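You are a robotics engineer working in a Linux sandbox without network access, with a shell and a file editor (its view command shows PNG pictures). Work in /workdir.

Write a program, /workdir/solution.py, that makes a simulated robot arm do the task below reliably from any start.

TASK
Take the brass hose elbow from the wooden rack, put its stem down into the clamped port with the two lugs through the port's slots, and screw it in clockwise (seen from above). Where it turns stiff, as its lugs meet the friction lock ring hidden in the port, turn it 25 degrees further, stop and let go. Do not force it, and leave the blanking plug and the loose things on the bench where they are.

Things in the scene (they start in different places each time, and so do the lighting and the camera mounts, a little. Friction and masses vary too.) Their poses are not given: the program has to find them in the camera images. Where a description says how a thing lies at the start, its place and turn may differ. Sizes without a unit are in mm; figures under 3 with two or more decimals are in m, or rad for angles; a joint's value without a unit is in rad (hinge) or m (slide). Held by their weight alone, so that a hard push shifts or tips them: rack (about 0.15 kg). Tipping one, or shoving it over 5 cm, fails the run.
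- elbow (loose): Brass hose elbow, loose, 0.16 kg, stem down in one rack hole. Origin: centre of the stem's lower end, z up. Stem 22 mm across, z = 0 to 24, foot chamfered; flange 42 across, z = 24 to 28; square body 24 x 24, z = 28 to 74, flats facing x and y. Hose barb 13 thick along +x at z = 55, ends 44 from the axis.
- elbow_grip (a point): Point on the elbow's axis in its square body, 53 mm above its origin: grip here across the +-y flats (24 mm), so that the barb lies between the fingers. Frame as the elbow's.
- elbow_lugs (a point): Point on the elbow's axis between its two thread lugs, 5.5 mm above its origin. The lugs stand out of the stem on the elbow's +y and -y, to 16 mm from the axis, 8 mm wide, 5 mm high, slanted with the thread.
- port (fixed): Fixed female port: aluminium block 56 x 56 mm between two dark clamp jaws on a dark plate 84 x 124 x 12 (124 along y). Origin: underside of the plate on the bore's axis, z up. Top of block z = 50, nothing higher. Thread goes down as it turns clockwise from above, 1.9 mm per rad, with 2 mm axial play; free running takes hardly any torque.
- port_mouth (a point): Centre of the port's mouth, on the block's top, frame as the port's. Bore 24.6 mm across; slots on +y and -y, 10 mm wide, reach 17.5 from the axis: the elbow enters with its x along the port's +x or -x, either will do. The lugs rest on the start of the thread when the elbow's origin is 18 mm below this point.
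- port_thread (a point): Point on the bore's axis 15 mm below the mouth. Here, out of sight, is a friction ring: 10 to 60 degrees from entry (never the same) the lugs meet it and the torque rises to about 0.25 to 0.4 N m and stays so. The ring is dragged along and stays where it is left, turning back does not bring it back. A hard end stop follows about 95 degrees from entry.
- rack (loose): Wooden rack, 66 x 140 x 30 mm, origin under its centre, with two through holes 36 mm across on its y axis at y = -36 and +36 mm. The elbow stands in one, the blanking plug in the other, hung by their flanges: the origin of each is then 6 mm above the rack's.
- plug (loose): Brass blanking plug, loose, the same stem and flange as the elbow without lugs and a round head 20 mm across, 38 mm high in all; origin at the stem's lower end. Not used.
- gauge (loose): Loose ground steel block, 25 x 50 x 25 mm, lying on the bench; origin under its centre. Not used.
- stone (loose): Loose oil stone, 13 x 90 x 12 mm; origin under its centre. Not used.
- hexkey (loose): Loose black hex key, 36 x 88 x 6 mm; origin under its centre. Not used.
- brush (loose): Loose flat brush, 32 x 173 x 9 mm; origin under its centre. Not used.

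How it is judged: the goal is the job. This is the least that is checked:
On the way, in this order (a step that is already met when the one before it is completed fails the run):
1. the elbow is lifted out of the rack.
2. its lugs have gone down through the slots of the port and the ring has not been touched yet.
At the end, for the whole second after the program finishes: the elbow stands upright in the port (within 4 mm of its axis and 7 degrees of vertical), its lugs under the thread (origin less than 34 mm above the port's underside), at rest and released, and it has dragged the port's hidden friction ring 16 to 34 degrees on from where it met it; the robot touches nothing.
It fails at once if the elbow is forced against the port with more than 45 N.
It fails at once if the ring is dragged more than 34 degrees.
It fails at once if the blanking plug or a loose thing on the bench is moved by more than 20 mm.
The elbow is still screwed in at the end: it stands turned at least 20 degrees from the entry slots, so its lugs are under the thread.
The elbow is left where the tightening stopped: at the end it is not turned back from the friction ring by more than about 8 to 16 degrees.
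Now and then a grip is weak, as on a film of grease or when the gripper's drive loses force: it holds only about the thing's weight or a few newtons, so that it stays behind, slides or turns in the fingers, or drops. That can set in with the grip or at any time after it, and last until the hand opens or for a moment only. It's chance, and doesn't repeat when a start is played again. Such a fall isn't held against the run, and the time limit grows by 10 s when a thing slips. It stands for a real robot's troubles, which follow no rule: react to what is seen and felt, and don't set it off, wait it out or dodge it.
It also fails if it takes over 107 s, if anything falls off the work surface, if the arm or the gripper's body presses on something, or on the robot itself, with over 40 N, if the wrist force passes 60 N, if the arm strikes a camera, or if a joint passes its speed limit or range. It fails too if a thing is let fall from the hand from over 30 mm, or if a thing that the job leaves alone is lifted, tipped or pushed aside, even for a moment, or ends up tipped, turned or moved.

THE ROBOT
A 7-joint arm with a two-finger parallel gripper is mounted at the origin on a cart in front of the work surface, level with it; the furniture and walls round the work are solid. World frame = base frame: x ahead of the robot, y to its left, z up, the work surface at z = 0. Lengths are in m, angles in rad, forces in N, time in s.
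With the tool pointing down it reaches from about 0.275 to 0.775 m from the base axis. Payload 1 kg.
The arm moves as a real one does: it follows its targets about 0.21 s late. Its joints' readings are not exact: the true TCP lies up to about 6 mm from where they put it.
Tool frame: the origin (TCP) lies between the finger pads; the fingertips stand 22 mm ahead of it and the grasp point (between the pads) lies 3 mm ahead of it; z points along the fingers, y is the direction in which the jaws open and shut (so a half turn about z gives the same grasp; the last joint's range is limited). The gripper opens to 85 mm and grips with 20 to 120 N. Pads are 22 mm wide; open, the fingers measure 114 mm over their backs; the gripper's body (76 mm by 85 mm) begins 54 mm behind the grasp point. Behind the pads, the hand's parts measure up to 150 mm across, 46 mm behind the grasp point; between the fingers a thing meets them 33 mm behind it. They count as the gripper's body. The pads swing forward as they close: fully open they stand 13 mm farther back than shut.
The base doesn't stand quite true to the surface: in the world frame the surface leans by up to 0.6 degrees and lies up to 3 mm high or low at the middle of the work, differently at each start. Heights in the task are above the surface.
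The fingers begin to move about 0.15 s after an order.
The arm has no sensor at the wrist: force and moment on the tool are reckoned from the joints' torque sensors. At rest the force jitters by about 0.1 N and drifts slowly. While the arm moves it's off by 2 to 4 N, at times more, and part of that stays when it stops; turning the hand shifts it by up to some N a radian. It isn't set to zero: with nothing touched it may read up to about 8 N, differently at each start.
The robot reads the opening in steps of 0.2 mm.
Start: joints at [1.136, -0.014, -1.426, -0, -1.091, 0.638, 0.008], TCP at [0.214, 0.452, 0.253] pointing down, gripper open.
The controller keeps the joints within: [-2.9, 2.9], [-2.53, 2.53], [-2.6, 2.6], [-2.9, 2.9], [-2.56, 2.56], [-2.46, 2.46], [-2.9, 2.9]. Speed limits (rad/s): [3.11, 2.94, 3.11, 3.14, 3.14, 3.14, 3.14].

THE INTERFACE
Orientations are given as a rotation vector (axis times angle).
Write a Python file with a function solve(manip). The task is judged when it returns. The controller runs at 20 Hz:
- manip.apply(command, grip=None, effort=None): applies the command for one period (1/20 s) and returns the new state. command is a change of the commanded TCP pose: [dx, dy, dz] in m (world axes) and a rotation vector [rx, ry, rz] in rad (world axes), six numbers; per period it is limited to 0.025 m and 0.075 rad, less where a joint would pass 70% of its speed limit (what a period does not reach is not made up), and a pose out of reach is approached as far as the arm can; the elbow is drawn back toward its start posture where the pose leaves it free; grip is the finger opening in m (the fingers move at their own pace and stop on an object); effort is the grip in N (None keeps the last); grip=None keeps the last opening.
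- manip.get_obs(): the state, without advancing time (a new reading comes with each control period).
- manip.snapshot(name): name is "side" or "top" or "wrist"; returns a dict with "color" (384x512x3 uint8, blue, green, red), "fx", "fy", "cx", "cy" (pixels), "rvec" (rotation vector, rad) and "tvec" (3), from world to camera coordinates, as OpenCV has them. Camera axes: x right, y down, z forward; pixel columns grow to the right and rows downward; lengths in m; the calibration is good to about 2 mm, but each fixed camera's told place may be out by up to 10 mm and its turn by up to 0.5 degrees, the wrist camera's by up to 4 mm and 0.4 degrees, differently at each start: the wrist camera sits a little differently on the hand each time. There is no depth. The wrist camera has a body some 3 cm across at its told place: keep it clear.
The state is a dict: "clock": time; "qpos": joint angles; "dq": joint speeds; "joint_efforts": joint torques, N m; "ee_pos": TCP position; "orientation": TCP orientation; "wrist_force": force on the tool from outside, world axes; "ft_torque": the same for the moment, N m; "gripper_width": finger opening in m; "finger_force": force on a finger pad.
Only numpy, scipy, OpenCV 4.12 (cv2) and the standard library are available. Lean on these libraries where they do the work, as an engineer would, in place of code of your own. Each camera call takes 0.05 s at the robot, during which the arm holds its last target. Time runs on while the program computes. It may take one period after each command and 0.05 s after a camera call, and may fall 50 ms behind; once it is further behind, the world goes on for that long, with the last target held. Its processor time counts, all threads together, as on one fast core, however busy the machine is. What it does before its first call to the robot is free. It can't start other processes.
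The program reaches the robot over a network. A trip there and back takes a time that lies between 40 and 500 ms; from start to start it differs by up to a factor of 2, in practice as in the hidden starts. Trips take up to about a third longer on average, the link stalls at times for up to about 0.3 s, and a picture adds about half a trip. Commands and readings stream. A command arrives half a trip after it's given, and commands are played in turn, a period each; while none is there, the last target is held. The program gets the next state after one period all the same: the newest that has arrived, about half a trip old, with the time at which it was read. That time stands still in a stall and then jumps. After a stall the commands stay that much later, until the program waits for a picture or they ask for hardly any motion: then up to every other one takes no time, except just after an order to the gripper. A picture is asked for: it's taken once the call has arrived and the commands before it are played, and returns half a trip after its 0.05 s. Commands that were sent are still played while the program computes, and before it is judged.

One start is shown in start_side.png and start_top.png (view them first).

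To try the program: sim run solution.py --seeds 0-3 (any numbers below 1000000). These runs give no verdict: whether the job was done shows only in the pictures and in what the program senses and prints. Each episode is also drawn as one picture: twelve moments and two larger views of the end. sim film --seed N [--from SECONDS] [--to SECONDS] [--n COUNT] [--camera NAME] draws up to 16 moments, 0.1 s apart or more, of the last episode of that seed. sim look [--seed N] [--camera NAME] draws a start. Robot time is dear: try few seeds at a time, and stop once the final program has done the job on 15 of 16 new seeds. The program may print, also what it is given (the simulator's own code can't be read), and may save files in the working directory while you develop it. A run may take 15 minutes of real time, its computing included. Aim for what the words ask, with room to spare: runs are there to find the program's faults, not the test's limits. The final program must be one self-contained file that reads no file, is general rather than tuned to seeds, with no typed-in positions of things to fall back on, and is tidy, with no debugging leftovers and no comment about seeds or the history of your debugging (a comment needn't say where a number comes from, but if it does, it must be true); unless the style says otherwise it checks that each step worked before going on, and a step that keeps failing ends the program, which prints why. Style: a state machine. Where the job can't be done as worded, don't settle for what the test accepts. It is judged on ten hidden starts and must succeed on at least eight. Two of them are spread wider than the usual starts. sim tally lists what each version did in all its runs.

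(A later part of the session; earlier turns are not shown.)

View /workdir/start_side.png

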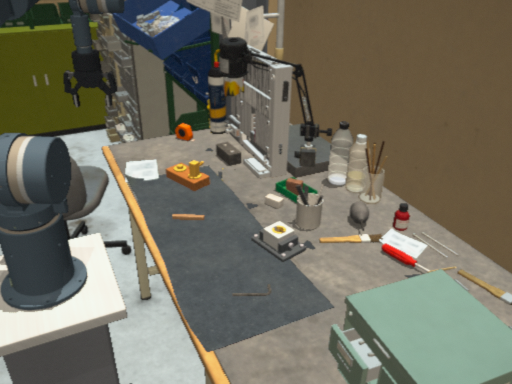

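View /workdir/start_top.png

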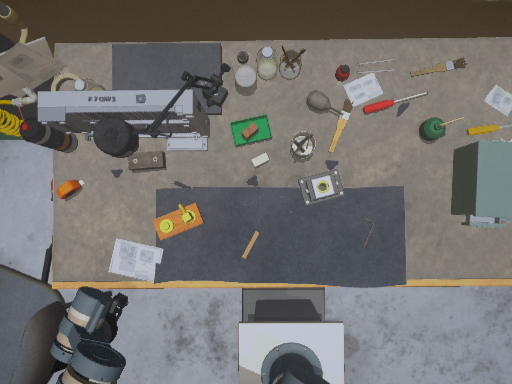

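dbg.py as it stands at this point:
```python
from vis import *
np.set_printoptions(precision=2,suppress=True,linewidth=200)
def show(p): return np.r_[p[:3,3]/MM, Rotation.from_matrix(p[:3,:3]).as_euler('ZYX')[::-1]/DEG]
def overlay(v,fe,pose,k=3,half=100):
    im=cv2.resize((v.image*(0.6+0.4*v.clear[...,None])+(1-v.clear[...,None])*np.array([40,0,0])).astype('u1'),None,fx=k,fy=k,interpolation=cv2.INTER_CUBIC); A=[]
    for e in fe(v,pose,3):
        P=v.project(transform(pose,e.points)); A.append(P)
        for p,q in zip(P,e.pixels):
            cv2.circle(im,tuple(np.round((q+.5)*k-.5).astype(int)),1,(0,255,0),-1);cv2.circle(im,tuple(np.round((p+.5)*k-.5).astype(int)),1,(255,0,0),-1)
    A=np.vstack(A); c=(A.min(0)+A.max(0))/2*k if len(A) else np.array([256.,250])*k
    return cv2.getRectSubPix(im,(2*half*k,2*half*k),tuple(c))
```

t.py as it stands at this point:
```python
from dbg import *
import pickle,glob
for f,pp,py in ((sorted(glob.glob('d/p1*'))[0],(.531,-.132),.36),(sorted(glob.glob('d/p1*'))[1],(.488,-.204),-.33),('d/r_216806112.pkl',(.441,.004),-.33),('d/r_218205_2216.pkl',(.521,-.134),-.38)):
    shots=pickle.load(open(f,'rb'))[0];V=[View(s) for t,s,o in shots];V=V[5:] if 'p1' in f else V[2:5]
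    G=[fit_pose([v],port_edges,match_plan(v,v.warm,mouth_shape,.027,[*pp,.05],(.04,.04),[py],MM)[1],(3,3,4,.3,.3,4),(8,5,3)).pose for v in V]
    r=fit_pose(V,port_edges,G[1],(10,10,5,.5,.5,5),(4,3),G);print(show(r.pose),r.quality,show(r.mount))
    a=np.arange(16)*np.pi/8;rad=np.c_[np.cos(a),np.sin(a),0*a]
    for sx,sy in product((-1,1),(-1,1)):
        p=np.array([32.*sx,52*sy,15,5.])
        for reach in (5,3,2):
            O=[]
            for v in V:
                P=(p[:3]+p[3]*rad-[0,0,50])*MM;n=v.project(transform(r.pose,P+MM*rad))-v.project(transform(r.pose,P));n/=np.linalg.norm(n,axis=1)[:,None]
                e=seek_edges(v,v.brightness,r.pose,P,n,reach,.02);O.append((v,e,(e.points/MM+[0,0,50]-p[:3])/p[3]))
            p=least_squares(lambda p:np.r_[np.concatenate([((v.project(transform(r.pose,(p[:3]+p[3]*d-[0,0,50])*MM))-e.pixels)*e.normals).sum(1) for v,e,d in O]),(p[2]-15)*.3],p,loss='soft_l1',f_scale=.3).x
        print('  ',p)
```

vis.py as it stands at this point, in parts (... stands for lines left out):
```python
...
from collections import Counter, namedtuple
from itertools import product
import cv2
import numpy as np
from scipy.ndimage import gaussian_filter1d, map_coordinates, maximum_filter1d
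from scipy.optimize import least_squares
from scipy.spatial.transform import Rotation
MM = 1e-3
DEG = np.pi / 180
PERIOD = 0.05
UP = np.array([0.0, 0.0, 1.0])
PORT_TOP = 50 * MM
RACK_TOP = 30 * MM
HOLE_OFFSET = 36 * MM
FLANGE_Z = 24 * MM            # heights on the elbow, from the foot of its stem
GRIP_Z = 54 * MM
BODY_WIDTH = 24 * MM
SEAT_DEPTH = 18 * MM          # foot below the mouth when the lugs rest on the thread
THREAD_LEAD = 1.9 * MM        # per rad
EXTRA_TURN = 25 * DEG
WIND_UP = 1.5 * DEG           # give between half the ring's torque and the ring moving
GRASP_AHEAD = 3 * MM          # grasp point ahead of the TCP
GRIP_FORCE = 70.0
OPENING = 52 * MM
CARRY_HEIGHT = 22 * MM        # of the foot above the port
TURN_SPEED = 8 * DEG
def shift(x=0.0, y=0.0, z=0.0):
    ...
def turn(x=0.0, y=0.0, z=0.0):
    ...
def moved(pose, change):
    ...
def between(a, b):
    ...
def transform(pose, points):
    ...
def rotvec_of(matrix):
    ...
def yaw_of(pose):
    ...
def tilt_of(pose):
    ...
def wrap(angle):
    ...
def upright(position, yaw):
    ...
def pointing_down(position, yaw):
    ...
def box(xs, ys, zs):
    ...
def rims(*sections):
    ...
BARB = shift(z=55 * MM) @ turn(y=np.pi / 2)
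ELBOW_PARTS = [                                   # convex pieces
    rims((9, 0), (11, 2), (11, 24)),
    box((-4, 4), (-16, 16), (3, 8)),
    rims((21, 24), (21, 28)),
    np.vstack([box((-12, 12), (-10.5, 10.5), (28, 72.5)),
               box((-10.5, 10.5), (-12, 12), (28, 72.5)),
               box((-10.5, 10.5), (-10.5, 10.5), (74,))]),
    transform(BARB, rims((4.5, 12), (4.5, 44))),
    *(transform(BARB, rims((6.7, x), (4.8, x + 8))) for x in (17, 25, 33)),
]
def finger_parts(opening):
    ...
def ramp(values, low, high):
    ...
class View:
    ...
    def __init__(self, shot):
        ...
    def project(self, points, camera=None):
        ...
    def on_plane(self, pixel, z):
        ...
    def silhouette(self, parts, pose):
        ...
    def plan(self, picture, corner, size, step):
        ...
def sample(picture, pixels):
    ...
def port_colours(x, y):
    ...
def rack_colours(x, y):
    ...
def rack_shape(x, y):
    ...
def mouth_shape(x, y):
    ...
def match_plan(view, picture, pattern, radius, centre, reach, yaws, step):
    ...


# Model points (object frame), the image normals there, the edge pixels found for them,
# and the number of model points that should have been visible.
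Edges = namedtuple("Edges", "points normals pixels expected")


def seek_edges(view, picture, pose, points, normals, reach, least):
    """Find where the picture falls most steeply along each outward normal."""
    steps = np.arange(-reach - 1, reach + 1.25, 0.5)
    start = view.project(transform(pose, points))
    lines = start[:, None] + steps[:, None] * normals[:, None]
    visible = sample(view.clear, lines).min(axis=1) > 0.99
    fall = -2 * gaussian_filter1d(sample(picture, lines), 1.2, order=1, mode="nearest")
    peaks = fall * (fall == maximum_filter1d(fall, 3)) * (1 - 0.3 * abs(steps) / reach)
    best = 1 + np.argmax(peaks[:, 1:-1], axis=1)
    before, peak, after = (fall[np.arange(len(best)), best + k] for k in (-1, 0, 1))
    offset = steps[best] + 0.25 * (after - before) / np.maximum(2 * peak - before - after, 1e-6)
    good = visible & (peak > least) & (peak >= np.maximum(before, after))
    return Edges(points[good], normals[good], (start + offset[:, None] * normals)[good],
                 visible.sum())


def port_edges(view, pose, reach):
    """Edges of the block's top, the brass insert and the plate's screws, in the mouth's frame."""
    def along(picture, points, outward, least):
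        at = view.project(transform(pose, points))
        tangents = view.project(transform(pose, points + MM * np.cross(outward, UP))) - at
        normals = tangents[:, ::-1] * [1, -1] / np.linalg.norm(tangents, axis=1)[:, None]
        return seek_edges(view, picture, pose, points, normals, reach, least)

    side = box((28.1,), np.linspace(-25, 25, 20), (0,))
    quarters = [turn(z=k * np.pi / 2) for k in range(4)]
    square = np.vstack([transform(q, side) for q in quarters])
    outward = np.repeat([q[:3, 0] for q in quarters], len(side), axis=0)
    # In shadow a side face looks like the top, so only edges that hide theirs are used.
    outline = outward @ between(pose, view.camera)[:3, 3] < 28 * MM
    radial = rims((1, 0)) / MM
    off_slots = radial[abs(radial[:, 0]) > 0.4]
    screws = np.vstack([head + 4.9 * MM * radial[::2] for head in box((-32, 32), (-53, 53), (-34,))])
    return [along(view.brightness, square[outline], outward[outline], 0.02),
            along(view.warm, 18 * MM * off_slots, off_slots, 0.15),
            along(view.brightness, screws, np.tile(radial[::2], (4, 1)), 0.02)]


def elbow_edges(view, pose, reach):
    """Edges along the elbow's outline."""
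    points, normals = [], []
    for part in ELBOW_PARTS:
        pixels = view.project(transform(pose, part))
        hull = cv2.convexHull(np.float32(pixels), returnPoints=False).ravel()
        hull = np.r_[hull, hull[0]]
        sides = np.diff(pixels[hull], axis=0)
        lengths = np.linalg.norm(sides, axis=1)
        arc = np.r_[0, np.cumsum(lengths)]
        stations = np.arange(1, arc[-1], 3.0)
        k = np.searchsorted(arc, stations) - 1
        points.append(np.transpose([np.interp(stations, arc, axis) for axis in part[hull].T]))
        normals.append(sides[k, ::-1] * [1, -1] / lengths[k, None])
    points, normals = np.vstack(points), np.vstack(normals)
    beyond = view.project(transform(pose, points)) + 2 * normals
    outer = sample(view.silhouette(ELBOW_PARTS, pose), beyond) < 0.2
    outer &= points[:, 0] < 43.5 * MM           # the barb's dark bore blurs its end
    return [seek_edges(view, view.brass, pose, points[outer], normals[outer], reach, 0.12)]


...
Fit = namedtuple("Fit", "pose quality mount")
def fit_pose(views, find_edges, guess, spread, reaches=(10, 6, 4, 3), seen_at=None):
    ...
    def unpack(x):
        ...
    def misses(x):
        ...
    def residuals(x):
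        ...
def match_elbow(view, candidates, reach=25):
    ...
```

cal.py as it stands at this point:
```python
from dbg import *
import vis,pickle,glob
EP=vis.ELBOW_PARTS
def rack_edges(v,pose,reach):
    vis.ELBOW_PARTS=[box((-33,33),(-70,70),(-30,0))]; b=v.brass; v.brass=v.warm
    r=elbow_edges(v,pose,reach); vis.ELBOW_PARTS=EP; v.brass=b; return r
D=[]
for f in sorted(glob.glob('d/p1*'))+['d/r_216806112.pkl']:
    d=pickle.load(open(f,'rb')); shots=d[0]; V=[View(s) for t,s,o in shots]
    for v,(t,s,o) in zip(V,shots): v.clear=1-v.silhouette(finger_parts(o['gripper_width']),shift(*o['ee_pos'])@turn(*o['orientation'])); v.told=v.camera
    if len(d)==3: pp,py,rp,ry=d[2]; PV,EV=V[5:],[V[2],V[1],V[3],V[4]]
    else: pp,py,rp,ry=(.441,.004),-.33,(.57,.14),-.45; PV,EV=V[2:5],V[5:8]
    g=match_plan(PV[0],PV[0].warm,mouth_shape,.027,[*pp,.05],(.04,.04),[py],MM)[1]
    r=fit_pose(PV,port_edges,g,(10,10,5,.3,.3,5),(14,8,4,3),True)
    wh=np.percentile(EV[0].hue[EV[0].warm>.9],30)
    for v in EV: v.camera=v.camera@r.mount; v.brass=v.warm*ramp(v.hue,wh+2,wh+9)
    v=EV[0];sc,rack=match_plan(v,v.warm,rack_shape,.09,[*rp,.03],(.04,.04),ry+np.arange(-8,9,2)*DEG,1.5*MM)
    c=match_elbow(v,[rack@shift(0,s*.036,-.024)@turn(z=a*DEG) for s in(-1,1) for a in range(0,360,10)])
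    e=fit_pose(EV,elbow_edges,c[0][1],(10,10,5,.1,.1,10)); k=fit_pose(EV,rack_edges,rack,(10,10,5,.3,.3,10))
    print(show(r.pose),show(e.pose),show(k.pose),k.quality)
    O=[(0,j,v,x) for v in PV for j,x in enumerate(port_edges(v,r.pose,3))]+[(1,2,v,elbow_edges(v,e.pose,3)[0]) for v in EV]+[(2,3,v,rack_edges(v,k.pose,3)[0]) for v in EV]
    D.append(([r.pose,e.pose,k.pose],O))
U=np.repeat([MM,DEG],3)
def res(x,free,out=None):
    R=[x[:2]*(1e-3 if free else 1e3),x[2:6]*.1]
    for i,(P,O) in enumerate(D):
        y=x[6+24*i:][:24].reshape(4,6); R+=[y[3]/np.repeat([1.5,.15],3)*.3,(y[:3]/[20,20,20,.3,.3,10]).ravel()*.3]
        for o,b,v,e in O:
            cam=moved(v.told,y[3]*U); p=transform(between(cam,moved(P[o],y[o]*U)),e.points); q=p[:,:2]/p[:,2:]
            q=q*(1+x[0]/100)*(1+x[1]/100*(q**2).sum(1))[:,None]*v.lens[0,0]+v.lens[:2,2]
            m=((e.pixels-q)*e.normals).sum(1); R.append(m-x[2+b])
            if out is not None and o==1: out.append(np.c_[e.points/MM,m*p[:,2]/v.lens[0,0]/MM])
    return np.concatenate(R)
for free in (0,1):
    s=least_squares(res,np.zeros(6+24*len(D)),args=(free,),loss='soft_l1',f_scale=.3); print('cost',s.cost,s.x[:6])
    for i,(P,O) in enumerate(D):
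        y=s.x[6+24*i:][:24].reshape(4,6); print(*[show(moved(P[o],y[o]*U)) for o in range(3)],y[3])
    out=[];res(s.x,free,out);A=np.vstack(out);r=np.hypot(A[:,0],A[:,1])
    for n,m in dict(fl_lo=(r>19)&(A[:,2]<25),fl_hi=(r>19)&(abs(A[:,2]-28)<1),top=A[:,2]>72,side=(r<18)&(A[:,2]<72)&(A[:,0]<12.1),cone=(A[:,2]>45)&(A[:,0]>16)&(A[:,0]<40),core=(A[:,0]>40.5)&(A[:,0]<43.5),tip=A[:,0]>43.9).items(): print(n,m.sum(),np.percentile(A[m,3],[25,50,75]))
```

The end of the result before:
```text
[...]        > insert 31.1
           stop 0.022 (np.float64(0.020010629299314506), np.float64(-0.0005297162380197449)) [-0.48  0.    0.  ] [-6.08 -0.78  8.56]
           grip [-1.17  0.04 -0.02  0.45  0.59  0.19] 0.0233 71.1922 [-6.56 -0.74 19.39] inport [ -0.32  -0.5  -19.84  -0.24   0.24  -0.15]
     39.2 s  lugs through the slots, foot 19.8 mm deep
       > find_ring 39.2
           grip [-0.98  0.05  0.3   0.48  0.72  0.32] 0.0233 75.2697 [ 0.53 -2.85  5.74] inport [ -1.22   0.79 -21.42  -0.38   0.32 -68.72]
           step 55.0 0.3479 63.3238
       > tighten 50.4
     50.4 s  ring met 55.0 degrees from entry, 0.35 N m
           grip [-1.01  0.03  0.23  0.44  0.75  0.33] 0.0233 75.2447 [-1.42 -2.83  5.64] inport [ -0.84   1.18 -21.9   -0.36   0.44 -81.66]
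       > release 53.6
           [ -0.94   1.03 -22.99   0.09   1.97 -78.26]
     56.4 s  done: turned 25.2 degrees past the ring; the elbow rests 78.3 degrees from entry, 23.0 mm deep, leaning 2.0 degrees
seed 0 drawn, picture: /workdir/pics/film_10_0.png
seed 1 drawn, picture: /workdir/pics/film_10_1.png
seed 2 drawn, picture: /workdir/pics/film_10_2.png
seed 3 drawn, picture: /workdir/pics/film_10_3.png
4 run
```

```bash
cd /workdir; cat > t.py <<'E'
from dbg import *
import pickle,glob,sys
for f,pp,py,E in (('2216',(.521,-.134),-.38,(.4787,.2232,.0086,-23.1)),('0098',(.531,-.132),.36,(.484,.3368,.0037,6.6)),('0177',(.488,-.204),-.33,(.550,.1436,.004,-71.3)),('1689',(.5027,.011),.07,(.5323,.2376,.0023,-34.3))):
    shots=pickle.load(open(f'd/r_218980_{f}.pkl','rb'))[0];A=[View(s) for t,s,o in shots];V=A[2:5]
    M=between(shift(*shots[0][2]['ee_pos'])@turn(*shots[0][2]['orientation']),A[0].camera)
    for v,(t,s,o) in zip(A,shots): v.hand=v.camera@np.linalg.inv(M);v.tag=t;v.o=o
    G=[fit_pose([v],port_edges,match_plan(v,v.warm,mouth_shape,.027,[*pp,.05],(.04,.04),[py],MM)[1],(3,3,4,.3,.3,4),(8,5,3)).pose for v in V]
    r=fit_pose(V,port_edges,G[1],(5,5,5,.4,.4,2),(4,3),G);print(show(r.pose),r.quality,show(r.mount))
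    wh=np.percentile(A[5].hue[A[5].warm>.9],30)
    for v in A[5:]: v.camera=v.camera@r.mount; v.brass=v.warm*ramp(v.hue,wh+2,wh+9);v.clear=1-v.silhouette(finger_parts(v.o['gripper_width']),v.hand)
    e=fit_pose(A[5:7],elbow_edges,upright(E[:3],E[3]*DEG),(10,10,5,.2,.2,10));print(show(e.pose),e.quality)
    g=between(A[7].hand,e.pose)
    for v in A[7:12]+A[-4:]:
        p=v.hand@g
        v.clear[v.silhouette([rims((18,0))],r.pose)>cv2.dilate(v.silhouette(ELBOW_PARTS,p),None)]=0
        a=fit_pose([v],elbow_edges,p,(3,3,3,1,3,3));b=fit_pose([v],elbow_edges,p,(3,3,3,.1,.1,3))
        print('%16s'%v.tag,show(between(p,a.pose)),'%.2f'%a.quality,show(between(p,b.pose))[:3],show(between(r.pose,a.pose)),v.o['wrist_force'])
E
python3 t.py > before.txt
python3 - <<'E'
s=open('vis.py').read()
a=s.index("def seek_edges"); b=s.index("def port_edges")
s=s[:a]+'''def steepest_fall(profiles, steps):
    """Where each profile falls most steeply (near places are preferred), and by how much."""
    fall = -2 * gaussian_filter1d(profiles, 1.2, order=1, mode="nearest")
    peaks = fall * (fall == maximum_filter1d(fall, 3)) * (1 - 0.4 * abs(steps) / steps[-1])
    best = 2 + np.argmax(peaks[:, 2:-2], axis=1)
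    rows = np.arange(len(best))
    before, peak, after = (fall[rows, best + k] for k in (-1, 0, 1))
    offset = steps[best] + 0.25 * (after - before) / np.maximum(2 * peak - before - after, 1e-6)
    return offset, peaks[rows, best]


def seek_edges(view, picture, pose, points, normals, reach, least):
    """Find an edge of the picture along the outward normal at each model point."""
    steps = np.arange(-reach - 1, reach + 1.25, 0.5)
    start = view.project(transform(pose, points))
    lines = start[:, None] + steps[:, None] * normals[:, None]
    visible = sample(view.clear, lines).min(axis=1) > 0.99
    offset, strength = steepest_fall(sample(picture, lines), steps)
    good = visible & (strength > least)
    return Edges(points[good], normals[good], (start + offset[:, None] * normals)[good],
                 visible.sum())


def sharpen(view, edges):
    """Move edges found by hue, which lean toward their darker side, to the middle of the blur."""
    steps = np.arange(-3, 3.25, 0.5)
    lines = edges.pixels[:, None] + steps[:, None] * edges.normals[:, None]
    colours = np.stack([sample(view.image[..., k], lines) for k in range(3)], axis=-1)
    inside, outside = colours[:, 2], colours[:, -1]
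    shade_free = np.cross(inside, np.cross(inside, outside))
    offset, strength = steepest_fall(np.einsum("nsc,nc->ns", colours, shade_free), steps)
    return edges._replace(pixels=edges.pixels + (offset * (strength > 0))[:, None] * edges.normals)


'''+s[b:]
s=s.replace("    return [seek_edges(view, view.brass, pose, points[outer], normals[outer], reach, 0.12)]","    edges = seek_edges(view, view.brass, pose, points[outer], normals[outer], reach, 0.1)\n    return [sharpen(view, edges)]")
open('vis.py','w').write(s)
E
cat before.txt; echo; python3 t.py
```

```text
[ 521.49 -134.22   51.47    0.69    0.7   -21.86] 0.9814814814814815 [-1.13 -1.36 -0.32  0.03  0.16  0.04]
[478.76 223.14   8.6    0.16   0.23 -23.13] 0.9911894273127754
     wrist:grasp [-0.04  0.66  0.24  0.24  0.83 -0.11] 0.99 [ 0.27  0.48 -0.51] [-172.23  315.84  -48.53   -0.27    0.35   -1.38] [ 2.91 -1.55  5.59]
      wrist:lift [ 0.01  0.59  0.3   0.1   0.84 -0.18] 0.99 [ 0.32  0.49 -0.47] [-172.63  315.58  -38.18   -0.45    0.4    -1.44] [ 3.6  -2.21 -8.72]
     wrist:carry [-1.09  0.6   0.03  0.    1.66 -0.25] 0.96 [-0.58  0.45 -1.71] [17.16  4.77 21.39 -0.24  0.81 -0.19] [ 4.26 -0.48 -6.38]
     wrist:align [-1.18  0.39 -1.12 -0.03  0.98 -0.18] 0.95 [-0.52  0.57 -1.65] [ 0.55 -0.48  3.09 -0.18 -0.69 -0.05] [ 5.38 -0.22 -6.86]
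    wrist:insert [-1.33  0.37 -0.44 -0.17  1.57 -0.2 ] 0.98 [-0.18  0.82 -1.22] [-1.15 -0.92 -6.71 -0.38  0.53 -0.02] [ 2.32 -0.74 -6.46]
    wrist:insert [-1.28  0.39 -0.36 -0.06  1.57 -0.1 ] 0.92 [-0.69  0.44 -1.88] [-1.1   0.    8.57 -0.15 -0.04 -2.93] [ 4.83 -1.05 -7.49]
     wrist:align [-1.17  0.49 -0.5  -0.09  1.39 -0.27] 0.98 [-0.22  0.82 -1.28] [-0.61 -1.35  5.63 -0.27 -0.08 -0.17] [ 4.03 -1.87 -8.19]
    wrist:insert [-1.18  0.49 -0.91  0.11  1.1  -0.08] 1.00 [-0.7   0.42 -1.86] [-0.07  0.23 -6.45  0.2  -0.28  0.17] [-0.68  0.74  3.81]
    wrist:insert [-1.21  0.39 -0.44 -0.07  1.46 -0.12] 0.95 [-0.53  0.46 -1.66] [ 0.41  0.41  7.17  0.04 -0.02  0.16] [ 4.62 -0.68 -7.16]
[ 531.37 -132.06   49.37    0.49    0.74   20.85] 0.9656084656084656 [ 2.43 -0.43 -0.05  0.15  0.15 -0.01]
[484.07 336.8    3.64   0.01   0.36   6.66] 0.9871244635193133
     wrist:grasp [-0.47  0.14  1.14 -0.02  1.14 -0.07] 1.00 [-0.05  0.07  0.07] [122.83 454.86 -46.92  -0.3    0.66 -14.26] [-4.29 -4.38  8.07]
      wrist:lift [-0.41  0.06  1.13 -0.19  1.11 -0.19] 1.00 [-0.01  0.1   0.09] [122.17 454.73 -36.89  -0.51   0.7  -14.38] [-2.21 -3.17 -2.85]
     wrist:carry [-0.5  -0.05  0.71 -0.17  0.93  0.01] 1.00 [-0.15 -0.03 -0.14] [18.85  3.86 20.71 -0.12 -0.19  0.14] [-1.55 -3.97 -3.25]
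     wrist:align [-0.5  -0.06 -0.06 -0.09  0.39  0.08] 0.92 [-0.22  0.03 -0.25] [ 0.25 -0.72  3.43  0.01 -0.68  0.06] [-0.63 -2.9  -3.37]
    wrist:insert [-0.95  0.19  1.01 -0.04  1.49 -0.15] 1.00 [-0.47  0.1  -0.5 ] [ -0.74  -0.06 -18.72   0.05   0.88  -0.17] [-8.39 -2.3  12.65]
wrist:confirm_ring [-0.37  0.28  0.46  0.3   0.75  0.32] 1.00 [-0.04  0.11 -0.13] [ -1.17   1.52 -17.94   0.47   0.21 -25.18] [  2.96  -5.2  -20.06]
 wrist:find_ring [-0.97  0.22  0.69  0.21  1.32  0.33] 1.00 [-0.52  0.03 -0.59] [  0.02   1.11 -21.06   0.48   0.71 -71.39] [-1.52  2.73 -1.35]
   wrist:tighten [-0.81  0.25  0.57  0.29  1.15  0.34] 1.00 [-0.42  0.01 -0.53] [ -0.14   1.11 -21.36   0.5    0.6  -85.02] [-1.3  -0.34 -5.46]
   wrist:release [ 0.14  0.46 -0.67 -0.16  3.15  3.54] 0.70 [ 1.63  0.66 -0.63] [ -0.29   0.45 -22.4   -0.05   2.66 -81.88] [-4.14 -0.98 -2.05]
[ 487.96 -203.95   46.09    0.62    0.64  -18.75] 0.9867724867724867 [-0.52 -1.84 -0.51  0.06 -0.05 -0.02]
[550.3  143.62   4.16  -0.11   0.27 -71.35] 0.9256198347107438
     wrist:grasp [-0.88 -0.15 -0.19 -0.14  0.85 -0.25] 1.00 [-0.61 -0.1  -1.02] [-52.86 349.29 -46.48  -0.11   0.24 -52.84] [-4.56 -0.73  7.9 ]
      wrist:lift [-0.87 -0.17 -0.28 -0.14  0.82 -0.21] 1.00 [-0.6  -0.09 -1.07] [-53.53 349.02 -36.76  -0.2    0.21 -52.81] [-1.21 -0.67 -5.65]
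     wrist:carry [-1.91 -0.22 -0.58 -0.21  1.8  -0.13] 0.99 [-1.45 -0.23 -2.57] [17.03  3.28 24.62 -0.27  0.76 -0.61] [-1.25 -1.71 -6.11]
     wrist:align [-1.36 -0.01 -2.12  0.11  0.26 -0.18] 0.92 [-1.21 -0.03 -2.3 ] [ 1.55 -0.32  1.91  0.28 -1.56  0.05] [-1.82 -1.61 -5.25]
    wrist:insert [-1.27 -0.1  -2.27  0.02  0.07 -0.18] 0.91 [-1.17 -0.06 -2.24] [-0.93  0.07 -8.9   0.05 -0.4   0.06] [-3.45 -2.35 -5.88]
    wrist:insert [-2.05 -0.23 -0.92 -0.24  1.67 -0.21] 1.00 [-1.53 -0.19 -2.62] [ -1.09  -0.46 -19.26  -0.09   1.4    0.19] [-9.1   1.95 13.94]
 wrist:find_ring [-1.11 -0.09 -1.94 -0.04 -0.12 -0.07] 0.94 [-1.14 -0.07 -1.83] [ -0.98   0.77 -19.42   0.26  -0.37 -39.08] [  3.45  -3.03 -20.2 ]
   wrist:tighten [-1.31 -0.1  -1.53 -0.09  0.32 -0.3 ] 0.95 [-1.19 -0.04 -1.82] [ -1.16   0.62 -19.79   0.14   0.03 -52.58] [ 0.1  -1.17 -2.32]
   wrist:release [ 1.55  0.49 -3.61  0.   -1.81  2.64] 0.71 [ 0.59  0.42 -4.62] [  0.44  -1.26 -23.04   0.15  -2.04 -49.69] [-0.87 -1.23 -5.45]
[502.7   10.93  47.38   0.5    0.06   3.93] 0.9153439153439153 [-0.12  0.57  0.17 -0.04  0.11  0.04]
[532.2  237.61   2.33   0.19   0.13 -34.25] 0.9956331877729258
     wrist:grasp [0.33 0.36 1.29 0.51 0.52 0.33] 1.00 [0.57 0.09 0.88] [ 45.49 223.81 -45.68   0.34   0.29 -37.86] [ 0.42 -2.63 10.62]
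      wrist:lift [0.3  0.33 1.07 0.42 0.49 0.23] 1.00 [0.5  0.1  0.64] [ 44.91 223.71 -35.82   0.2    0.3  -37.95] [ 1.16 -0.54 -1.47]
     wrist:carry [-0.57  0.38  1.18  0.44  1.29  0.18] 1.00 [-0.19  0.06 -0.19] [20.17  5.31 23.51  0.06  0.72 -0.45] [ 1.98 -0.6  -1.67]
     wrist:align [-0.38  0.39 -0.25  0.53  0.15  0.24] 0.97 [-0.29  0.06 -0.31] [ 0.26 -1.35  2.41 -0.11 -1.18  0.01] [ 1.81 -0.66 -1.36]
    wrist:insert [-0.4   0.43 -0.18  0.57  0.22  0.23] 0.95 [-0.29  0.06 -0.35] [-0.75 -0.15 -7.87 -0.05 -0.03 -0.06] [-0.25 -0.93 -1.03]
    wrist:insert [-0.63  0.27  0.03  0.27  0.49  0.01] 0.95 [-0.43  0.07 -0.38] [ -0.35  -0.74 -19.83  -0.55   0.24  -0.27] [-6.56 -0.74 19.39]
 wrist:find_ring [-0.41  0.35  0.31  0.45  0.58  0.26] 0.97 [-0.21  0.04 -0.26] [ -1.32   0.66 -21.44  -0.49   0.21 -68.71] [ 0.53 -2.85  5.74]
   wrist:tighten [-0.46  0.29  0.23  0.32  0.61  0.19] 1.00 [-0.22  0.02 -0.33] [ -0.99   1.06 -21.93  -0.54   0.33 -81.73] [-1.42 -2.83  5.64]
   wrist:release [-0.51  0.1  -0.5   0.95  2.11  3.99] 0.97 [ 1.73 -0.73 -0.63] [ -0.99   0.94 -22.92   0.09   1.94 -78.12] [ 0.54 -1.78  0.88]

[ 521.49 -134.22   51.47    0.69    0.7   -21.86] 0.9814814814814815 [-1.14 -1.35 -0.32  0.03  0.16  0.04]
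[478.49 223.08   7.76   0.1    0.26 -22.95] 0.9866071428571429
     wrist:grasp [-0.04  0.77  1.07  0.19  0.92 -0.33] 0.99 [0.35 0.58 0.3 ] [-172.46  315.79  -48.53   -0.39    0.47   -1.43] [ 2.91 -1.55  5.59]
      wrist:lift [ 0.07  0.79  1.08  0.18  0.84 -0.37] 0.99 [0.46 0.65 0.41] [-172.79  315.61  -38.24   -0.44    0.43   -1.45] [ 3.6  -2.21 -8.72]
     wrist:carry [-0.43  0.77  1.01  0.13  1.26 -0.38] 0.97 [ 0.11  0.57 -0.06] [17.6   4.78 21.53 -0.18  0.44 -0.15] [ 4.26 -0.48 -6.38]
     wrist:align [-0.63  0.65  0.9   0.05  1.36 -0.34] 0.98 [0.21 0.81 0.03] [ 0.84 -0.38  4.27 -0.16 -0.27 -0.04] [ 5.38 -0.22 -6.86]
    wrist:insert [-0.65  0.64  1.04 -0.03  1.47 -0.38] 0.98 [0.28 0.9  0.11] [-0.71 -0.81 -6.08 -0.29  0.46 -0.02] [ 2.32 -0.74 -6.46]
    wrist:insert [-0.6   0.64  0.95  0.06  1.36 -0.3 ] 0.95 [ 0.01  0.61 -0.23] [-0.65  0.06  9.05 -0.09 -0.22 -2.95] [ 4.83 -1.05 -7.49]
     wrist:align [-0.52  0.73  0.9   0.08  1.27 -0.38] 0.98 [0.23 0.83 0.05] [-0.2  -1.28  6.18 -0.17 -0.16 -0.11] [ 4.03 -1.87 -8.19]
    wrist:insert [-0.57  0.71  0.89  0.14  1.29 -0.27] 0.99 [ 0.05  0.62 -0.15] [ 0.29  0.28 -5.49  0.17 -0.06  0.17] [-0.68  0.74  3.81]
    wrist:insert [-0.5   0.66  0.88  0.09  1.24 -0.3 ] 0.95 [ 0.12  0.67 -0.09] [ 0.89  0.51  7.65  0.13 -0.21  0.15] [ 4.62 -0.68 -7.16]
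[ 531.37 -132.06   49.37    0.49    0.74   20.85] 0.9656084656084656 [ 2.43 -0.43 -0.05  0.15  0.15 -0.01]
[484.07 336.86   3.85   0.04   0.39   6.62] 0.9871794871794872
     wrist:grasp [-0.28  0.19  1.02  0.14  1.01  0.11] 1.00 [0.06 0.05 0.03] [123.04 454.92 -46.82  -0.11   0.57 -14.11] [-4.29 -4.38  8.07]
      wrist:lift [-0.13  0.1   0.91 -0.06  0.84 -0.01] 1.00 [0.2  0.07 0.17] [122.47 454.76 -36.9   -0.34   0.47 -14.23] [-2.21 -3.17 -2.85]
     wrist:carry [-0.53  0.07  0.75  0.02  1.11  0.14] 1.00 [-0.15  0.   -0.32] [18.81  4.04 20.96  0.1   0.03  0.24] [-1.55 -3.97 -3.25]
     wrist:align [-0.55 -0.03  0.39 -0.05  0.86  0.17] 0.98 [ 0.01  0.15 -0.11] [ 0.18 -0.64  4.09  0.09 -0.17  0.11] [-0.63 -2.9  -3.37]
    wrist:insert [-0.77  0.2   0.97  0.09  1.39  0.05] 1.00 [-0.27  0.04 -0.36] [ -0.56   0.   -18.55   0.21   0.82  -0.01] [-8.39 -2.3  12.65]
wrist:confirm_ring [-0.25  0.16  0.53  0.23  0.77  0.38] 1.00 [ 0.1  -0.01 -0.1 ] [ -1.09   1.42 -17.67   0.44   0.26 -25.17] [  2.96  -5.2  -20.06]
 wrist:find_ring [-0.77  0.15  0.99  0.07  1.43  0.31] 1.00 [-0.29  0.05 -0.4 ] [  0.07   0.92 -20.54   0.38   0.86 -71.44] [-1.52  2.73 -1.35]
   wrist:tighten [-0.55  0.25  0.72  0.27  1.08  0.37] 1.00 [-0.16  0.02 -0.31] [ -0.06   0.86 -21.01   0.52   0.57 -85.04] [-1.3  -0.34 -5.46]
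   wrist:release [ 2.28  0.47 -0.89 -0.27 -1.42  2.53] 0.69 [ 1.65  0.61 -0.91] [ -0.05  -1.68 -22.39  -0.11  -1.88 -82.94] [-4.14 -0.98 -2.05]
[ 487.96 -203.95   46.09    0.62    0.64  -18.75] 0.9867724867724867 [-0.52 -1.84 -0.51  0.06 -0.05 -0.02]
[550.05 143.31   4.06  -0.1    0.12 -70.78] 0.9214876033057852
     wrist:grasp [-0.93  0.18  0.15 -0.22  1.01 -0.83] 1.00 [-0.5   0.29 -0.7 ] [-52.78 349.16 -46.25  -0.18   0.25 -52.86] [-4.56 -0.73  7.9 ]
      wrist:lift [-0.79  0.18 -0.04 -0.19  0.8  -0.85] 1.00 [-0.49  0.26 -0.76] [-53.35 348.81 -36.63  -0.24   0.04 -52.88] [-1.21 -0.67 -5.65]
     wrist:carry [-1.49  0.29 -0.47 -0.03  1.38 -0.72] 1.00 [-1.05  0.2  -1.82] [17.65  3.43 24.63 -0.08  0.19 -0.62] [-1.25 -1.71 -6.11]
     wrist:align [-1.25  0.37 -1.04  0.02  0.75 -0.84] 0.97 [-0.74  0.52 -1.44] [ 1.83 -0.3   2.89  0.2  -1.22 -0.04] [-1.82 -1.61 -5.25]
    wrist:insert [-1.    0.41 -1.13  0.06  0.45 -0.83] 0.97 [-0.67  0.45 -1.33] [-0.46  0.23 -7.86  0.11 -0.17 -0.01] [-3.45 -2.35 -5.88]
    wrist:insert [-1.66  0.19 -0.58 -0.23  1.38 -0.87] 1.00 [-1.23  0.22 -1.98] [ -0.49  -0.4  -19.02  -0.07   0.96   0.1 ] [-9.1   1.95 13.94]
 wrist:find_ring [-1.01  0.3  -0.59 -0.12  0.6  -0.71] 1.00 [-0.8   0.32 -1.15] [ -0.73   0.61 -18.18   0.19   0.19 -39.15] [  3.45  -3.03 -20.2 ]
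   wrist:tighten [-1.12  0.34 -0.39 -0.07  0.8  -0.82] 1.00 [-0.84  0.33 -1.14] [ -0.85   0.36 -18.76   0.17   0.36 -52.54] [ 0.1  -1.17 -2.32]
   wrist:release [ 1.36  0.82 -2.33 -0.1  -0.77  2.18] 0.69 [ 1.02  0.86 -2.35] [  0.44  -1.27 -21.86   0.04  -1.15 -49.59] [-0.87 -1.23 -5.45]
[502.7   10.93  47.37   0.5    0.06   3.93] 0.9153439153439153 [-0.12  0.57  0.17 -0.04  0.11  0.04]
[532.07 237.7    2.09   0.18   0.11 -34.19] 0.9698275862068966
     wrist:grasp [0.45 0.47 1.73 0.58 0.61 0.18] 1.00 [0.77 0.08 1.31] [ 45.52 223.92 -45.45   0.4    0.36 -37.94] [ 0.42 -2.63 10.62]
      wrist:lift [0.49 0.3  1.55 0.37 0.53 0.15] 0.99 [0.67 0.11 1.03] [ 44.92 223.67 -35.56   0.14   0.32 -37.98] [ 1.16 -0.54 -1.47]
     wrist:carry [0.02 0.43 1.61 0.47 0.94 0.15] 1.00 [0.4  0.06 0.78] [20.6   5.35 23.71  0.09  0.35 -0.42] [ 1.98 -0.6  -1.67]
     wrist:align [-0.21  0.23  1.21  0.41  0.87  0.32] 0.98 [0.28 0.08 0.61] [ 0.25 -1.49  3.64 -0.24 -0.48  0.14] [ 1.81 -0.66 -1.36]
    wrist:insert [0.09 0.49 1.36 0.56 0.72 0.17] 1.00 [0.36 0.15 0.69] [-0.43 -0.07 -6.57 -0.07  0.45 -0.07] [-0.25 -0.93 -1.03]
    wrist:insert [-0.16  0.35  1.46  0.31  0.94 -0.02] 1.00 [0.17 0.13 0.56] [ -0.05  -0.64 -18.62  -0.52   0.67  -0.24] [-6.56 -0.74 19.39]
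 wrist:find_ring [0.11 0.39 1.49 0.45 0.79 0.24] 1.00 [0.42 0.06 0.77] [ -1.14   0.35 -20.5   -0.5    0.4  -68.68] [ 0.53 -2.85  5.74]
   wrist:tighten [0.04 0.31 1.4  0.28 0.84 0.11] 1.00 [0.4  0.08 0.66] [ -0.91   0.74 -20.99  -0.6    0.54 -81.76] [-1.42 -2.83  5.64]
   wrist:release [-0.04  0.13  0.71  0.92  2.37  3.92] 0.98 [ 2.55 -0.69  0.62] [ -0.91   0.64 -21.95   0.05   2.17 -78.14] [ 0.54 -1.78  0.88]
```

```bash
cd /workdir; python3 - <<'E'
s=open('t.py').read()
s=s.replace("for f,pp,py,E in","""import vis
n,ph,R=int(sys.argv[1]),float(sys.argv[2]),float(sys.argv[3]);a=(np.arange(n)+ph)*2*np.pi/n
vis.ELBOW_PARTS[2]=np.vstack([np.c_[R*np.cos(a),R*np.sin(a),0*a+z] for z in (24,28)])*MM
for f,pp,py,E in""").replace(";print(show(r.pose),r.quality,show(r.mount))","").replace(";print(show(e.pose),e.quality)","").replace("A[7:12]+A[-4:]","A[-3:-1]+[v for v in A if 'insert' in v.tag][-1:]")
s=s[:s.index("        print('%16s'")]+"""        x=elbow_edges(v,a.pose,3)[0];m=((x.pixels-v.project(transform(a.pose,x.points)))*x.normals).sum(1)
        if f!='2216':print('%16s'%v.tag,-show(between(a.pose,r.pose)),m[x.points[:,2]<.029].std().round(2),m.std().round(2))
"""
open('t2.py','w').write(s)
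E
for a in "24 0 21" "16 0 21" "16 .5 21" "48 0 20.7"; do echo $a; python3 t2.py $a; done
```

```text
24 0 21
 wrist:find_ring [ -0.55   0.22 -20.55   0.94  -0.09 -71.44] 0.35 0.31
   wrist:tighten [ -0.65  -0.18 -21.01   0.61  -0.47 -85.04] 0.38 0.33
    wrist:insert [ -0.3   -0.06 -18.56   0.21   0.82  -0.01] 0.3 0.28
 wrist:find_ring [ -0.89  -0.05 -18.18   0.27   0.03 -39.15] 0.43 0.4
   wrist:tighten [ -0.69  -0.51 -18.76   0.39   0.08 -52.54] 0.4 0.36
    wrist:insert [ -0.17  -0.37 -19.03  -0.07   0.96   0.1 ] 0.35 0.29
 wrist:find_ring [ -0.6   -0.75 -20.51   0.19   0.61 -68.68] 0.31 0.29
   wrist:tighten [ -0.66  -0.57 -21.01   0.45   0.67 -81.76] 0.31 0.25
    wrist:insert [  0.17  -0.47 -18.63  -0.51   0.67  -0.24] 0.28 0.29
16 0 21
 wrist:find_ring [ -0.31   0.21 -20.6    0.58  -0.16 -71.44] 0.21 0.28
   wrist:tighten [ -0.42  -0.21 -21.05   0.26  -0.47 -84.99] 0.18 0.28
    wrist:insert [ -0.05  -0.11 -18.6    0.13   0.48   0.  ] 0.18 0.25
 wrist:find_ring [ -0.59  -0.08 -18.08   0.07  -0.17 -39.12] 0.23 0.32
   wrist:tighten [ -0.41  -0.54 -18.66   0.16  -0.04 -52.5 ] 0.18 0.29
    wrist:insert [  0.1   -0.37 -19.04  -0.11   0.61   0.1 ] 0.14 0.22
 wrist:find_ring [ -0.34  -0.77 -20.49  -0.14   0.55 -68.69] 0.12 0.24
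   wrist:tighten [ -0.4   -0.59 -21.01   0.1    0.67 -81.74] 0.11 0.2
    wrist:insert [  0.44  -0.46 -18.55  -0.54   0.4   -0.24] 0.09 0.25
16 .5 21
 wrist:find_ring [ -0.34   0.26 -20.62   0.64  -0.25 -71.43] 0.53 0.38
   wrist:tighten [ -0.45  -0.13 -21.05   0.32  -0.54 -85.06] 0.61 0.42
    wrist:insert [ -0.02  -0.02 -18.61   0.25   0.42  -0.01] 0.58 0.38
 wrist:find_ring [ -0.66   0.02 -18.09   0.18  -0.15 -39.21] 0.64 0.46
   wrist:tighten [ -0.44  -0.45 -18.67   0.24  -0.09 -52.56] 0.58 0.42
    wrist:insert [  0.04  -0.36 -19.04  -0.11   0.68   0.07] 0.59 0.38
 wrist:find_ring [ -0.4   -0.7  -20.5   -0.04   0.5  -68.73] 0.56 0.38
   wrist:tighten [ -0.48  -0.51 -21.     0.23   0.62 -81.82] 0.57 0.36
    wrist:insert [  0.36  -0.46 -18.56  -0.54   0.5   -0.26] 0.57 0.39
48 0 20.7
 wrist:find_ring [ -0.23   0.21 -20.63   0.46  -0.23 -71.42] 0.3 0.31
   wrist:tighten [ -0.36  -0.19 -21.09   0.16  -0.48 -85.02] 0.34 0.33
    wrist:insert [  0.02  -0.08 -18.61   0.15   0.36  -0.01] 0.28 0.27
 wrist:find_ring [ -0.48  -0.03 -18.09   0.01  -0.32 -39.13] 0.38 0.37
   wrist:tighten [ -0.34  -0.52 -18.86  -0.06  -0.24 -52.52] 0.31 0.37
    wrist:insert [  0.18  -0.36 -19.05  -0.09   0.49   0.11] 0.3 0.26
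 wrist:find_ring [ -0.27  -0.76 -20.49  -0.22   0.51 -68.68] 0.29 0.28
   wrist:tighten [ -0.33  -0.6  -21.01   0.     0.68 -81.74] 0.28 0.25
    wrist:insert [  0.51  -0.46 -18.56  -0.52   0.3   -0.22] 0.3 0.3
```

```bash
cd /workdir; cat > lg.py <<'E'
from dbg import *
import pickle,sys
shots,log=pickle.load(open(sys.argv[1],'rb'));a,b,n=map(float,sys.argv[2:5])
c=shots[0][2]['ee_pos'].copy()
for i,(t,cmd,g,o) in enumerate(log):
    c+=cmd[:3]
    if a<o['clock']<b and i%n==0: print(t[:6],'%.2f'%o['clock'],c/MM,o['ee_pos']/MM,'%.1f'%(yaw_of(turn(*o['orientation']))/DEG),o['wrist_force'].round(1),o['ft_torque'][2].round(2),round(o['gripper_width']/MM,1),round(o['finger_force']))
E
python3 lg.py d/r_218980_0098.pkl 22 57 6
```

```text
align 22.48 [ 545.21 -125.5   121.82] [ 549.24 -122.77  126.29] 20.9 [-1.6 -3.7 -3.2] -0.3 23.3 69
align 22.83 [ 536.1  -130.83  112.93] [ 549.22 -123.15  126.27] 20.9 [-1.5 -3.7 -3. ] -0.3 23.3 69
align 23.14 [ 532.16 -133.14  109.08] [ 544.49 -126.2   119.38] 20.9 [-1.  -3.5 -2.9] -0.29 23.3 69
align 23.43 [ 532.16 -133.14  109.08] [ 536.58 -130.85  113.16] 20.8 [-0.5 -3.5 -3.2] -0.29 23.3 69
insert 24.28 [ 532.28 -132.48  108.78] [ 532.36 -132.84  109.71] 20.8 [-0.9 -3.1 -3.3] -0.26 23.3 69
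insert 24.54 [ 532.25 -132.48  106.98] [ 532.32 -132.84  109.7 ] 20.8 [-0.8 -3.1 -3.4] -0.25 23.3 69
insert 24.88 [ 532.25 -132.48  106.97] [ 532.04 -132.44  110.09] 20.7 [-0.9 -3.8 -2.8] -0.3 23.3 69
insert 25.19 [ 532.24 -132.47  105.79] [ 531.76 -131.98  107.66] 20.8 [-0.5 -3.3 -2.6] -0.27 23.3 69
insert 25.48 [ 532.22 -132.47  104.65] [ 531.65 -131.99  107.34] 20.8 [-0.6 -2.9 -2.7] -0.24 23.3 69
insert 25.78 [ 532.21 -132.47  104.12] [ 532.28 -132.17  106.74] 20.8 [-0.3 -2.9 -2.6] -0.24 23.3 69
insert 26.09 [ 532.21 -132.47  103.68] [ 532.88 -132.33  106.37] 20.8 [-0.5 -3.4 -3.1] -0.28 23.3 69
insert 26.33 [ 532.21 -132.46  103.52] [ 533.49 -132.48  106.19] 20.8 [-0.6 -3.1 -3.4] -0.26 23.3 69
insert 26.68 [ 532.19 -132.46  102.19] [ 532.47 -132.23  104.46] 20.8 [-0.9 -3.9 -3.3] -0.33 23.3 69
insert 26.98 [ 532.18 -132.46  101.64] [ 532.42 -132.22  104.14] 20.8 [-1.  -3.9 -3.5] -0.31 23.3 69
insert 27.29 [ 532.16 -132.46  100.38] [ 532.32 -132.2   102.73] 20.8 [-0.9 -4.2 -3.9] -0.35 23.3 69
insert 27.56 [ 532.15 -132.45   99.53] [ 532.36 -132.21  102.17] 20.8 [-1.2 -4.1 -3.8] -0.32 23.3 69
insert 27.87 [ 532.14 -132.45   98.44] [ 532.21 -132.17  100.96] 20.8 [-1.6 -3.7 -1.9] -0.28 23.3 69
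insert 28.17 [ 532.13 -132.45   97.73] [ 532.06 -132.25  100.19] 20.8 [-1.6 -4.1 -3.1] -0.31 23.3 69
insert 28.48 [ 532.11 -132.44   96.27] [ 531.94 -132.25   98.84] 20.8 [-2.1 -4.8 -2.8] -0.35 23.3 69
insert 28.77 [ 532.1  -132.44   95.65] [ 531.98 -132.27   98.12] 20.8 [-2.9 -5.1 -3.1] -0.35 23.3 69
insert 29.08 [ 532.08 -132.44   94.25] [ 531.96 -132.27   96.78] 20.8 [-3.  -4.3 -3.3] -0.26 23.3 69
insert 29.38 [ 532.07 -132.43   93.48] [ 532.04 -132.3    96.03] 20.8 [-3.9 -4.4 -3. ] -0.25 23.3 69
insert 29.67 [ 532.04 -132.43   92.34] [ 532.1  -132.31   94.85] 20.8 [-3.6 -4.5 -2.6] -0.25 23.3 69
insert 29.95 [ 532.   -132.43   91.46] [ 532.14 -132.32   94.11] 20.8 [-4.3 -4.8 -2.7] -0.26 23.3 69
insert 30.27 [ 531.95 -132.42   90.3 ] [ 532.16 -132.33   92.84] 20.8 [-4.4 -4.4 -2.4] -0.21 23.3 69
insert 30.57 [ 531.91 -132.42   89.51] [ 532.12 -132.32   92.08] 20.8 [-4.5 -3.9 -2.3] -0.16 23.3 69
insert 30.86 [ 531.87 -132.42   88.53] [ 532.07 -132.32   91.06] 20.8 [-4.6 -4.4 -2.3] -0.2 23.3 69
insert 31.17 [ 531.82 -132.41   87.25] [ 531.93 -132.27   89.93] 20.8 [-4.6 -4.3 -2.7] -0.25 23.3 69
insert 31.49 [ 531.78 -132.41   86.44] [ 532.04 -132.3    88.81] 20.8 [-4.5 -5.2 -3.4] -0.36 23.3 69
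insert 31.78 [ 531.73 -132.41   85.29] [ 532.04 -132.3    87.91] 20.8 [-5.1 -4.6 -3. ] -0.33 23.3 69
insert 32.08 [ 531.68 -132.41   84.41] [ 532.07 -132.31   86.92] 20.8 [-4.8 -4.3 -1.6] -0.31 23.3 69
insert 32.38 [ 531.67 -132.41   86.61] [ 532.12 -132.31   86.8 ] 20.8 [-6.9 -2.7  7.6] -0.31 23.3 70
insert 32.67 [ 531.67 -132.41   86.61] [ 532.15 -132.32   86.75] 20.8 [-8.2 -2.3 12.5] -0.33 23.3 70
find_r 33.52 [ 531.53 -132.4    86.87] [ 532.16 -132.31   86.75] 20.8 [-8.4 -2.2 12.6] -0.33 23.3 70
find_r 33.83 [ 531.37 -132.39   87.19] [ 532.16 -132.32   86.75] 20.8 [-8.4 -2.3 12.6] -0.32 23.3 70
find_r 34.11 [ 531.21 -132.38   87.5 ] [ 532.15 -132.32   86.75] 20.8 [-8.4 -2.3 12.5] -0.33 23.3 70
find_r 34.43 [ 531.04 -132.36   87.82] [ 532.16 -132.32   86.75] 20.8 [-8.4 -2.4 12.6] -0.33 23.3 70
find_r 34.73 [ 530.88 -132.35   88.13] [ 532.16 -132.32   86.75] 20.8 [-8.4 -2.3 12.6] -0.33 23.3 70
find_r 35.04 [ 530.79 -132.33   88.34] [ 532.16 -132.32   86.75] 20.8 [-8.4 -2.3 12.6] -0.34 23.3 70
find_r 35.33 [ 530.71 -132.31   88.52] [ 532.16 -132.32   86.75] 20.7 [-8.2 -2.6 12.4] -0.34 23.3 70
find_r 35.64 [ 530.69 -132.29   88.65] [ 532.29 -132.34   86.75] 18.7 [-2.7 -3.3  7.8] -0.31 23.3 70
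find_r 35.93 [ 530.7  -132.26   88.73] [ 532.48 -132.38   86.73] 16.4 [-2.6 -3.2  6.6] -0.29 23.3 70
find_r 36.23 [ 530.72 -132.24   88.75] [ 532.45 -132.38   86.66] 13.9 [-2.8 -3.2  5.3] -0.26 23.3 70
find_r 36.52 [ 530.74 -132.22   88.73] [ 531.36 -132.1    86.85] 11.5 [-2.  -4.3 -4.2] -0.35 23.3 69
find_r 36.82 [ 530.76 -132.21   88.64] [ 531.13 -131.71   88.49] 9.1 [-1.  -4.4 -9. ] -0.33 23.3 69
find_r 37.14 [ 530.78 -132.19   88.5 ] [ 530.95 -131.66   88.52] 6.5 [ -0.1  -4.5 -15.2] -0.27 23.3 69
find_r 37.44 [ 530.8  -132.17   88.19] [ 530.91 -131.49   88.5 ] 4.1 [  1.6  -6.7 -21.5] -0.23 23.3 69
find_r 37.73 [ 530.83 -132.16   87.8 ] [ 530.86 -131.43   88.45] 1.8 [  2.4  -5.6 -25.8] -0.18 23.3 70
find_r 38.03 [ 530.85 -132.15   87.4 ] [ 530.76 -131.46   88.34] -0.6 [  3.1  -5.5 -26.4] -0.14 23.3 70
find_r 38.33 [ 530.9  -132.13   87.01] [ 530.67 -131.47   88.24] -3.1 [  5.1  -7.2 -26.6] -0.23 23.3 70
find_r 38.63 [ 530.91 -132.13   86.94] [ 530.59 -131.49   88.14] -5.5 [  6.3  -7.4 -26.2] -0.2 23.3 70
confir 39.53 [ 530.94 -132.16   86.78] [ 530.54 -131.53   88.04] -8.1 [  6.1  -7.2 -25.3] -0.16 23.3 70
confir 39.83 [ 530.99 -132.19   86.55] [ 530.54 -131.53   88.03] -8.0 [  5.8  -7.3 -25.6] -0.24 23.3 70
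confir 40.11 [ 531.02 -132.24   86.31] [ 530.54 -131.53   88.05] -6.6 [  5.1  -7.2 -23. ] -0.36 23.3 70
confir 40.42 [ 531.03 -132.27   86.1 ] [ 530.57 -131.53   88.1 ] -4.4 [  3.9  -6.1 -18.8] -0.33 23.3 70
confir 40.72 [ 531.05 -132.27   85.9 ] [ 530.61 -131.54   88.14] -1.9 [  4.   -5.8 -15. ] -0.32 23.3 71
confir 40.98 [ 531.08 -132.27   85.75] [ 530.65 -131.55   88.17] 0.2 [  4.3  -6.1 -12.1] -0.34 23.3 71
confir 41.33 [ 531.08 -132.27   85.73] [ 530.67 -131.55   88.18] 0.9 [  3.7  -5.6 -10.7] -0.3 23.3 72
confir 42.21 [ 531.1  -132.26   85.63] [ 530.67 -131.55   88.18] 1.0 [  3.5  -5.5 -10.6] -0.31 23.3 72
confir 42.51 [ 531.14 -132.25   85.47] [ 530.67 -131.56   88.18] 0.9 [  3.6  -5.6 -10.7] -0.29 23.3 72
confir 42.77 [ 531.15 -132.24   85.31] [ 530.7  -131.56   88.17] -0.5 [  2.3  -6.6 -13.4] -0.35 23.3 72
confir 43.09 [ 531.15 -132.25   85.15] [ 530.68 -131.55   88.13] -2.7 [  2.3  -5.8 -16.3] -0.29 23.3 71
confir 43.41 [ 531.15 -132.25   84.96] [ 530.68 -131.54   88.11] -4.5 [  2.4  -5.  -19.5] -0.22 23.3 71
confir 43.71 [ 531.15 -132.25   84.96] [ 530.69 -131.54   88.1 ] -4.7 [  2.9  -5.2 -20.1] -0.22 23.3 71
find_r 44.52 [ 531.23 -132.29   84.65] [ 530.68 -131.55   88.1 ] -4.7 [  2.9  -5.2 -20.1] -0.23 23.3 71
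find_r 44.82 [ 531.3  -132.34   84.33] [ 530.68 -131.55   88.1 ] -4.7 [  2.9  -5.3 -20.3] -0.22 23.3 71
find_r 45.14 [ 531.37 -132.39   84.03] [ 530.79 -131.57   88.03] -4.7 [  0.3  -4.1 -13.8] -0.29 23.3 71
find_r 45.45 [ 531.36 -132.4    83.87] [ 531.8  -131.82   87.79] -4.7 [-1.6 -3.3 -3.6] -0.3 23.3 73
find_r 45.73 [ 531.37 -132.4    83.82] [ 532.06 -131.87   85.97] -4.7 [-3.5 -2.6  6.8] -0.39 23.3 74
find_r 45.99 [ 531.39 -132.4    83.88] [ 532.11 -131.88   85.97] -5.0 [-3.6 -2.1  6.5] -0.37 23.3 74
find_r 46.33 [ 531.4 -132.4   83.9] [ 532.34 -131.96   85.97] -7.3 [-4.  -3.5  4.5] -0.35 23.3 74
find_r 46.65 [ 531.41 -132.4    83.92] [ 532.38 -132.09   85.85] -9.9 [-3.8 -3.3  7.5] -0.4 23.3 74
find_r 46.94 [ 531.42 -132.41   83.97] [ 532.42 -132.26   85.82] -12.3 [-3.2 -2.5  4.6] -0.31 23.3 74
find_r 47.24 [ 531.43 -132.41   84.  ] [ 532.44 -132.4    85.73] -14.7 [-3.2 -2.6  5.6] -0.34 23.3 74
find_r 47.55 [ 531.44 -132.41   84.02] [ 532.4  -132.51   85.64] -17.2 [-2.9 -3.1  7.3] -0.4 23.3 74
find_r 47.84 [ 531.45 -132.42   84.06] [ 532.33 -132.63   85.6 ] -19.5 [-2.4 -2.4  4.3] -0.32 23.3 74
find_r 48.15 [ 531.46 -132.42   84.1 ] [ 532.21 -132.76   85.51] -22.0 [-1.5 -2.3  5. ] -0.27 23.3 74
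find_r 48.43 [ 531.47 -132.43   84.13] [ 532.13 -132.72   85.42] -24.2 [-1.7 -2.5  4.9] -0.24 23.3 74
find_r 48.71 [ 531.49 -132.43   84.17] [ 532.18 -132.65   85.32] -26.4 [-2.4 -2.7  7.5] -0.3 23.3 74
find_r 49.03 [ 531.5  -132.44   84.22] [ 532.17 -132.59   85.27] -29.0 [-2.3 -3.5  4.6] -0.34 23.3 74
find_r 49.34 [ 531.51 -132.44   84.25] [ 532.09 -132.5    85.17] -31.5 [-2.5 -3.   3.4] -0.33 23.3 74
find_r 49.58 [ 531.51 -132.45   84.27] [ 532.07 -132.42   85.06] -33.4 [-2.6 -2.5  6.5] -0.3 23.3 74
find_r 49.95 [ 531.52 -132.46   84.32] [ 531.96 -132.14   84.95] -36.3 [-5.3 -1.8  6.7] -0.33 23.3 74
find_r 50.24 [ 531.49 -132.47   84.36] [ 531.93 -131.96   84.87] -38.6 [-5.5 -1.3  7. ] -0.08 23.3 74
find_r 50.55 [ 531.47 -132.47   84.41] [ 531.91 -131.98   84.79] -41.0 [-4.8 -0.6  9.9] 0.03 23.3 74
find_r 50.83 [ 531.47 -132.48   84.5 ] [ 531.9  -131.96   84.75] -43.3 [-3.9 -0.7  4.9] 0.06 23.3 74
find_r 51.15 [ 531.48 -132.49   84.49] [ 531.88 -132.     84.73] -45.9 [-3.6  0.8  1.8] 0.07 23.3 73
find_r 51.45 [ 531.48 -132.49   84.48] [ 531.88 -132.04   84.73] -48.3 [-3.8  2.2  0.5] 0.03 23.3 73
tighte 52.28 [ 531.48 -132.46   84.43] [ 531.7  -132.13   84.74] -51.0 [-1.1  2.6 -2.2] 0.03 23.3 73
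tighte 52.62 [ 531.49 -132.43   84.35] [ 531.67 -132.14   84.74] -51.2 [-0.7  2.7 -2.2] 0.04 23.3 73
tighte 52.92 [ 531.5  -132.39   84.27] [ 531.4  -132.34   84.49] -53.0 [-1.8  2.2 -0.8] 0.0 23.3 73
tighte 53.23 [ 531.5  -132.37   84.19] [ 531.39 -132.3    84.48] -55.4 [-1.   2.2 -1.6] 0.08 23.3 73
tighte 53.52 [ 531.51 -132.36   84.11] [ 531.38 -132.21   84.49] -57.7 [-1.5  1.  -1.5] 0.01 23.3 73
tighte 53.83 [ 531.52 -132.36   84.03] [ 531.38 -132.16   84.52] -60.1 [-1.3 -0.3 -2. ] -0.01 23.3 73
tighte 54.13 [ 531.52 -132.36   84.03] [ 531.42 -132.13   84.52] -62.6 [-1.5  0.1 -3.4] 0.01 23.3 73
tighte 54.42 [ 531.52 -132.36   84.03] [ 531.43 -132.1    84.53] -64.3 [-1.6 -0.2 -3.9] -0.0 23.3 73
releas 55.29 [ 531.52 -132.36   84.03] [ 531.44 -132.08   84.56] -64.6 [-1.3 -0.3 -5.5] 0.02 23.3 73
releas 55.58 [ 531.52 -132.36   84.03] [ 531.44 -132.08   84.56] -64.6 [-1.2 -0.4 -5.5] 0.03 23.3 73
releas 55.89 [ 531.52 -132.36   84.03] [ 531.   -132.     84.73] -64.7 [-4.3 -1.2 -2. ] -0.37 45.3 0
releas 56.78 [ 531.52 -132.36   84.92] [ 531.02 -132.01   84.76] -64.6 [-4.2 -1.  -2.1] -0.35 52.0 0
```

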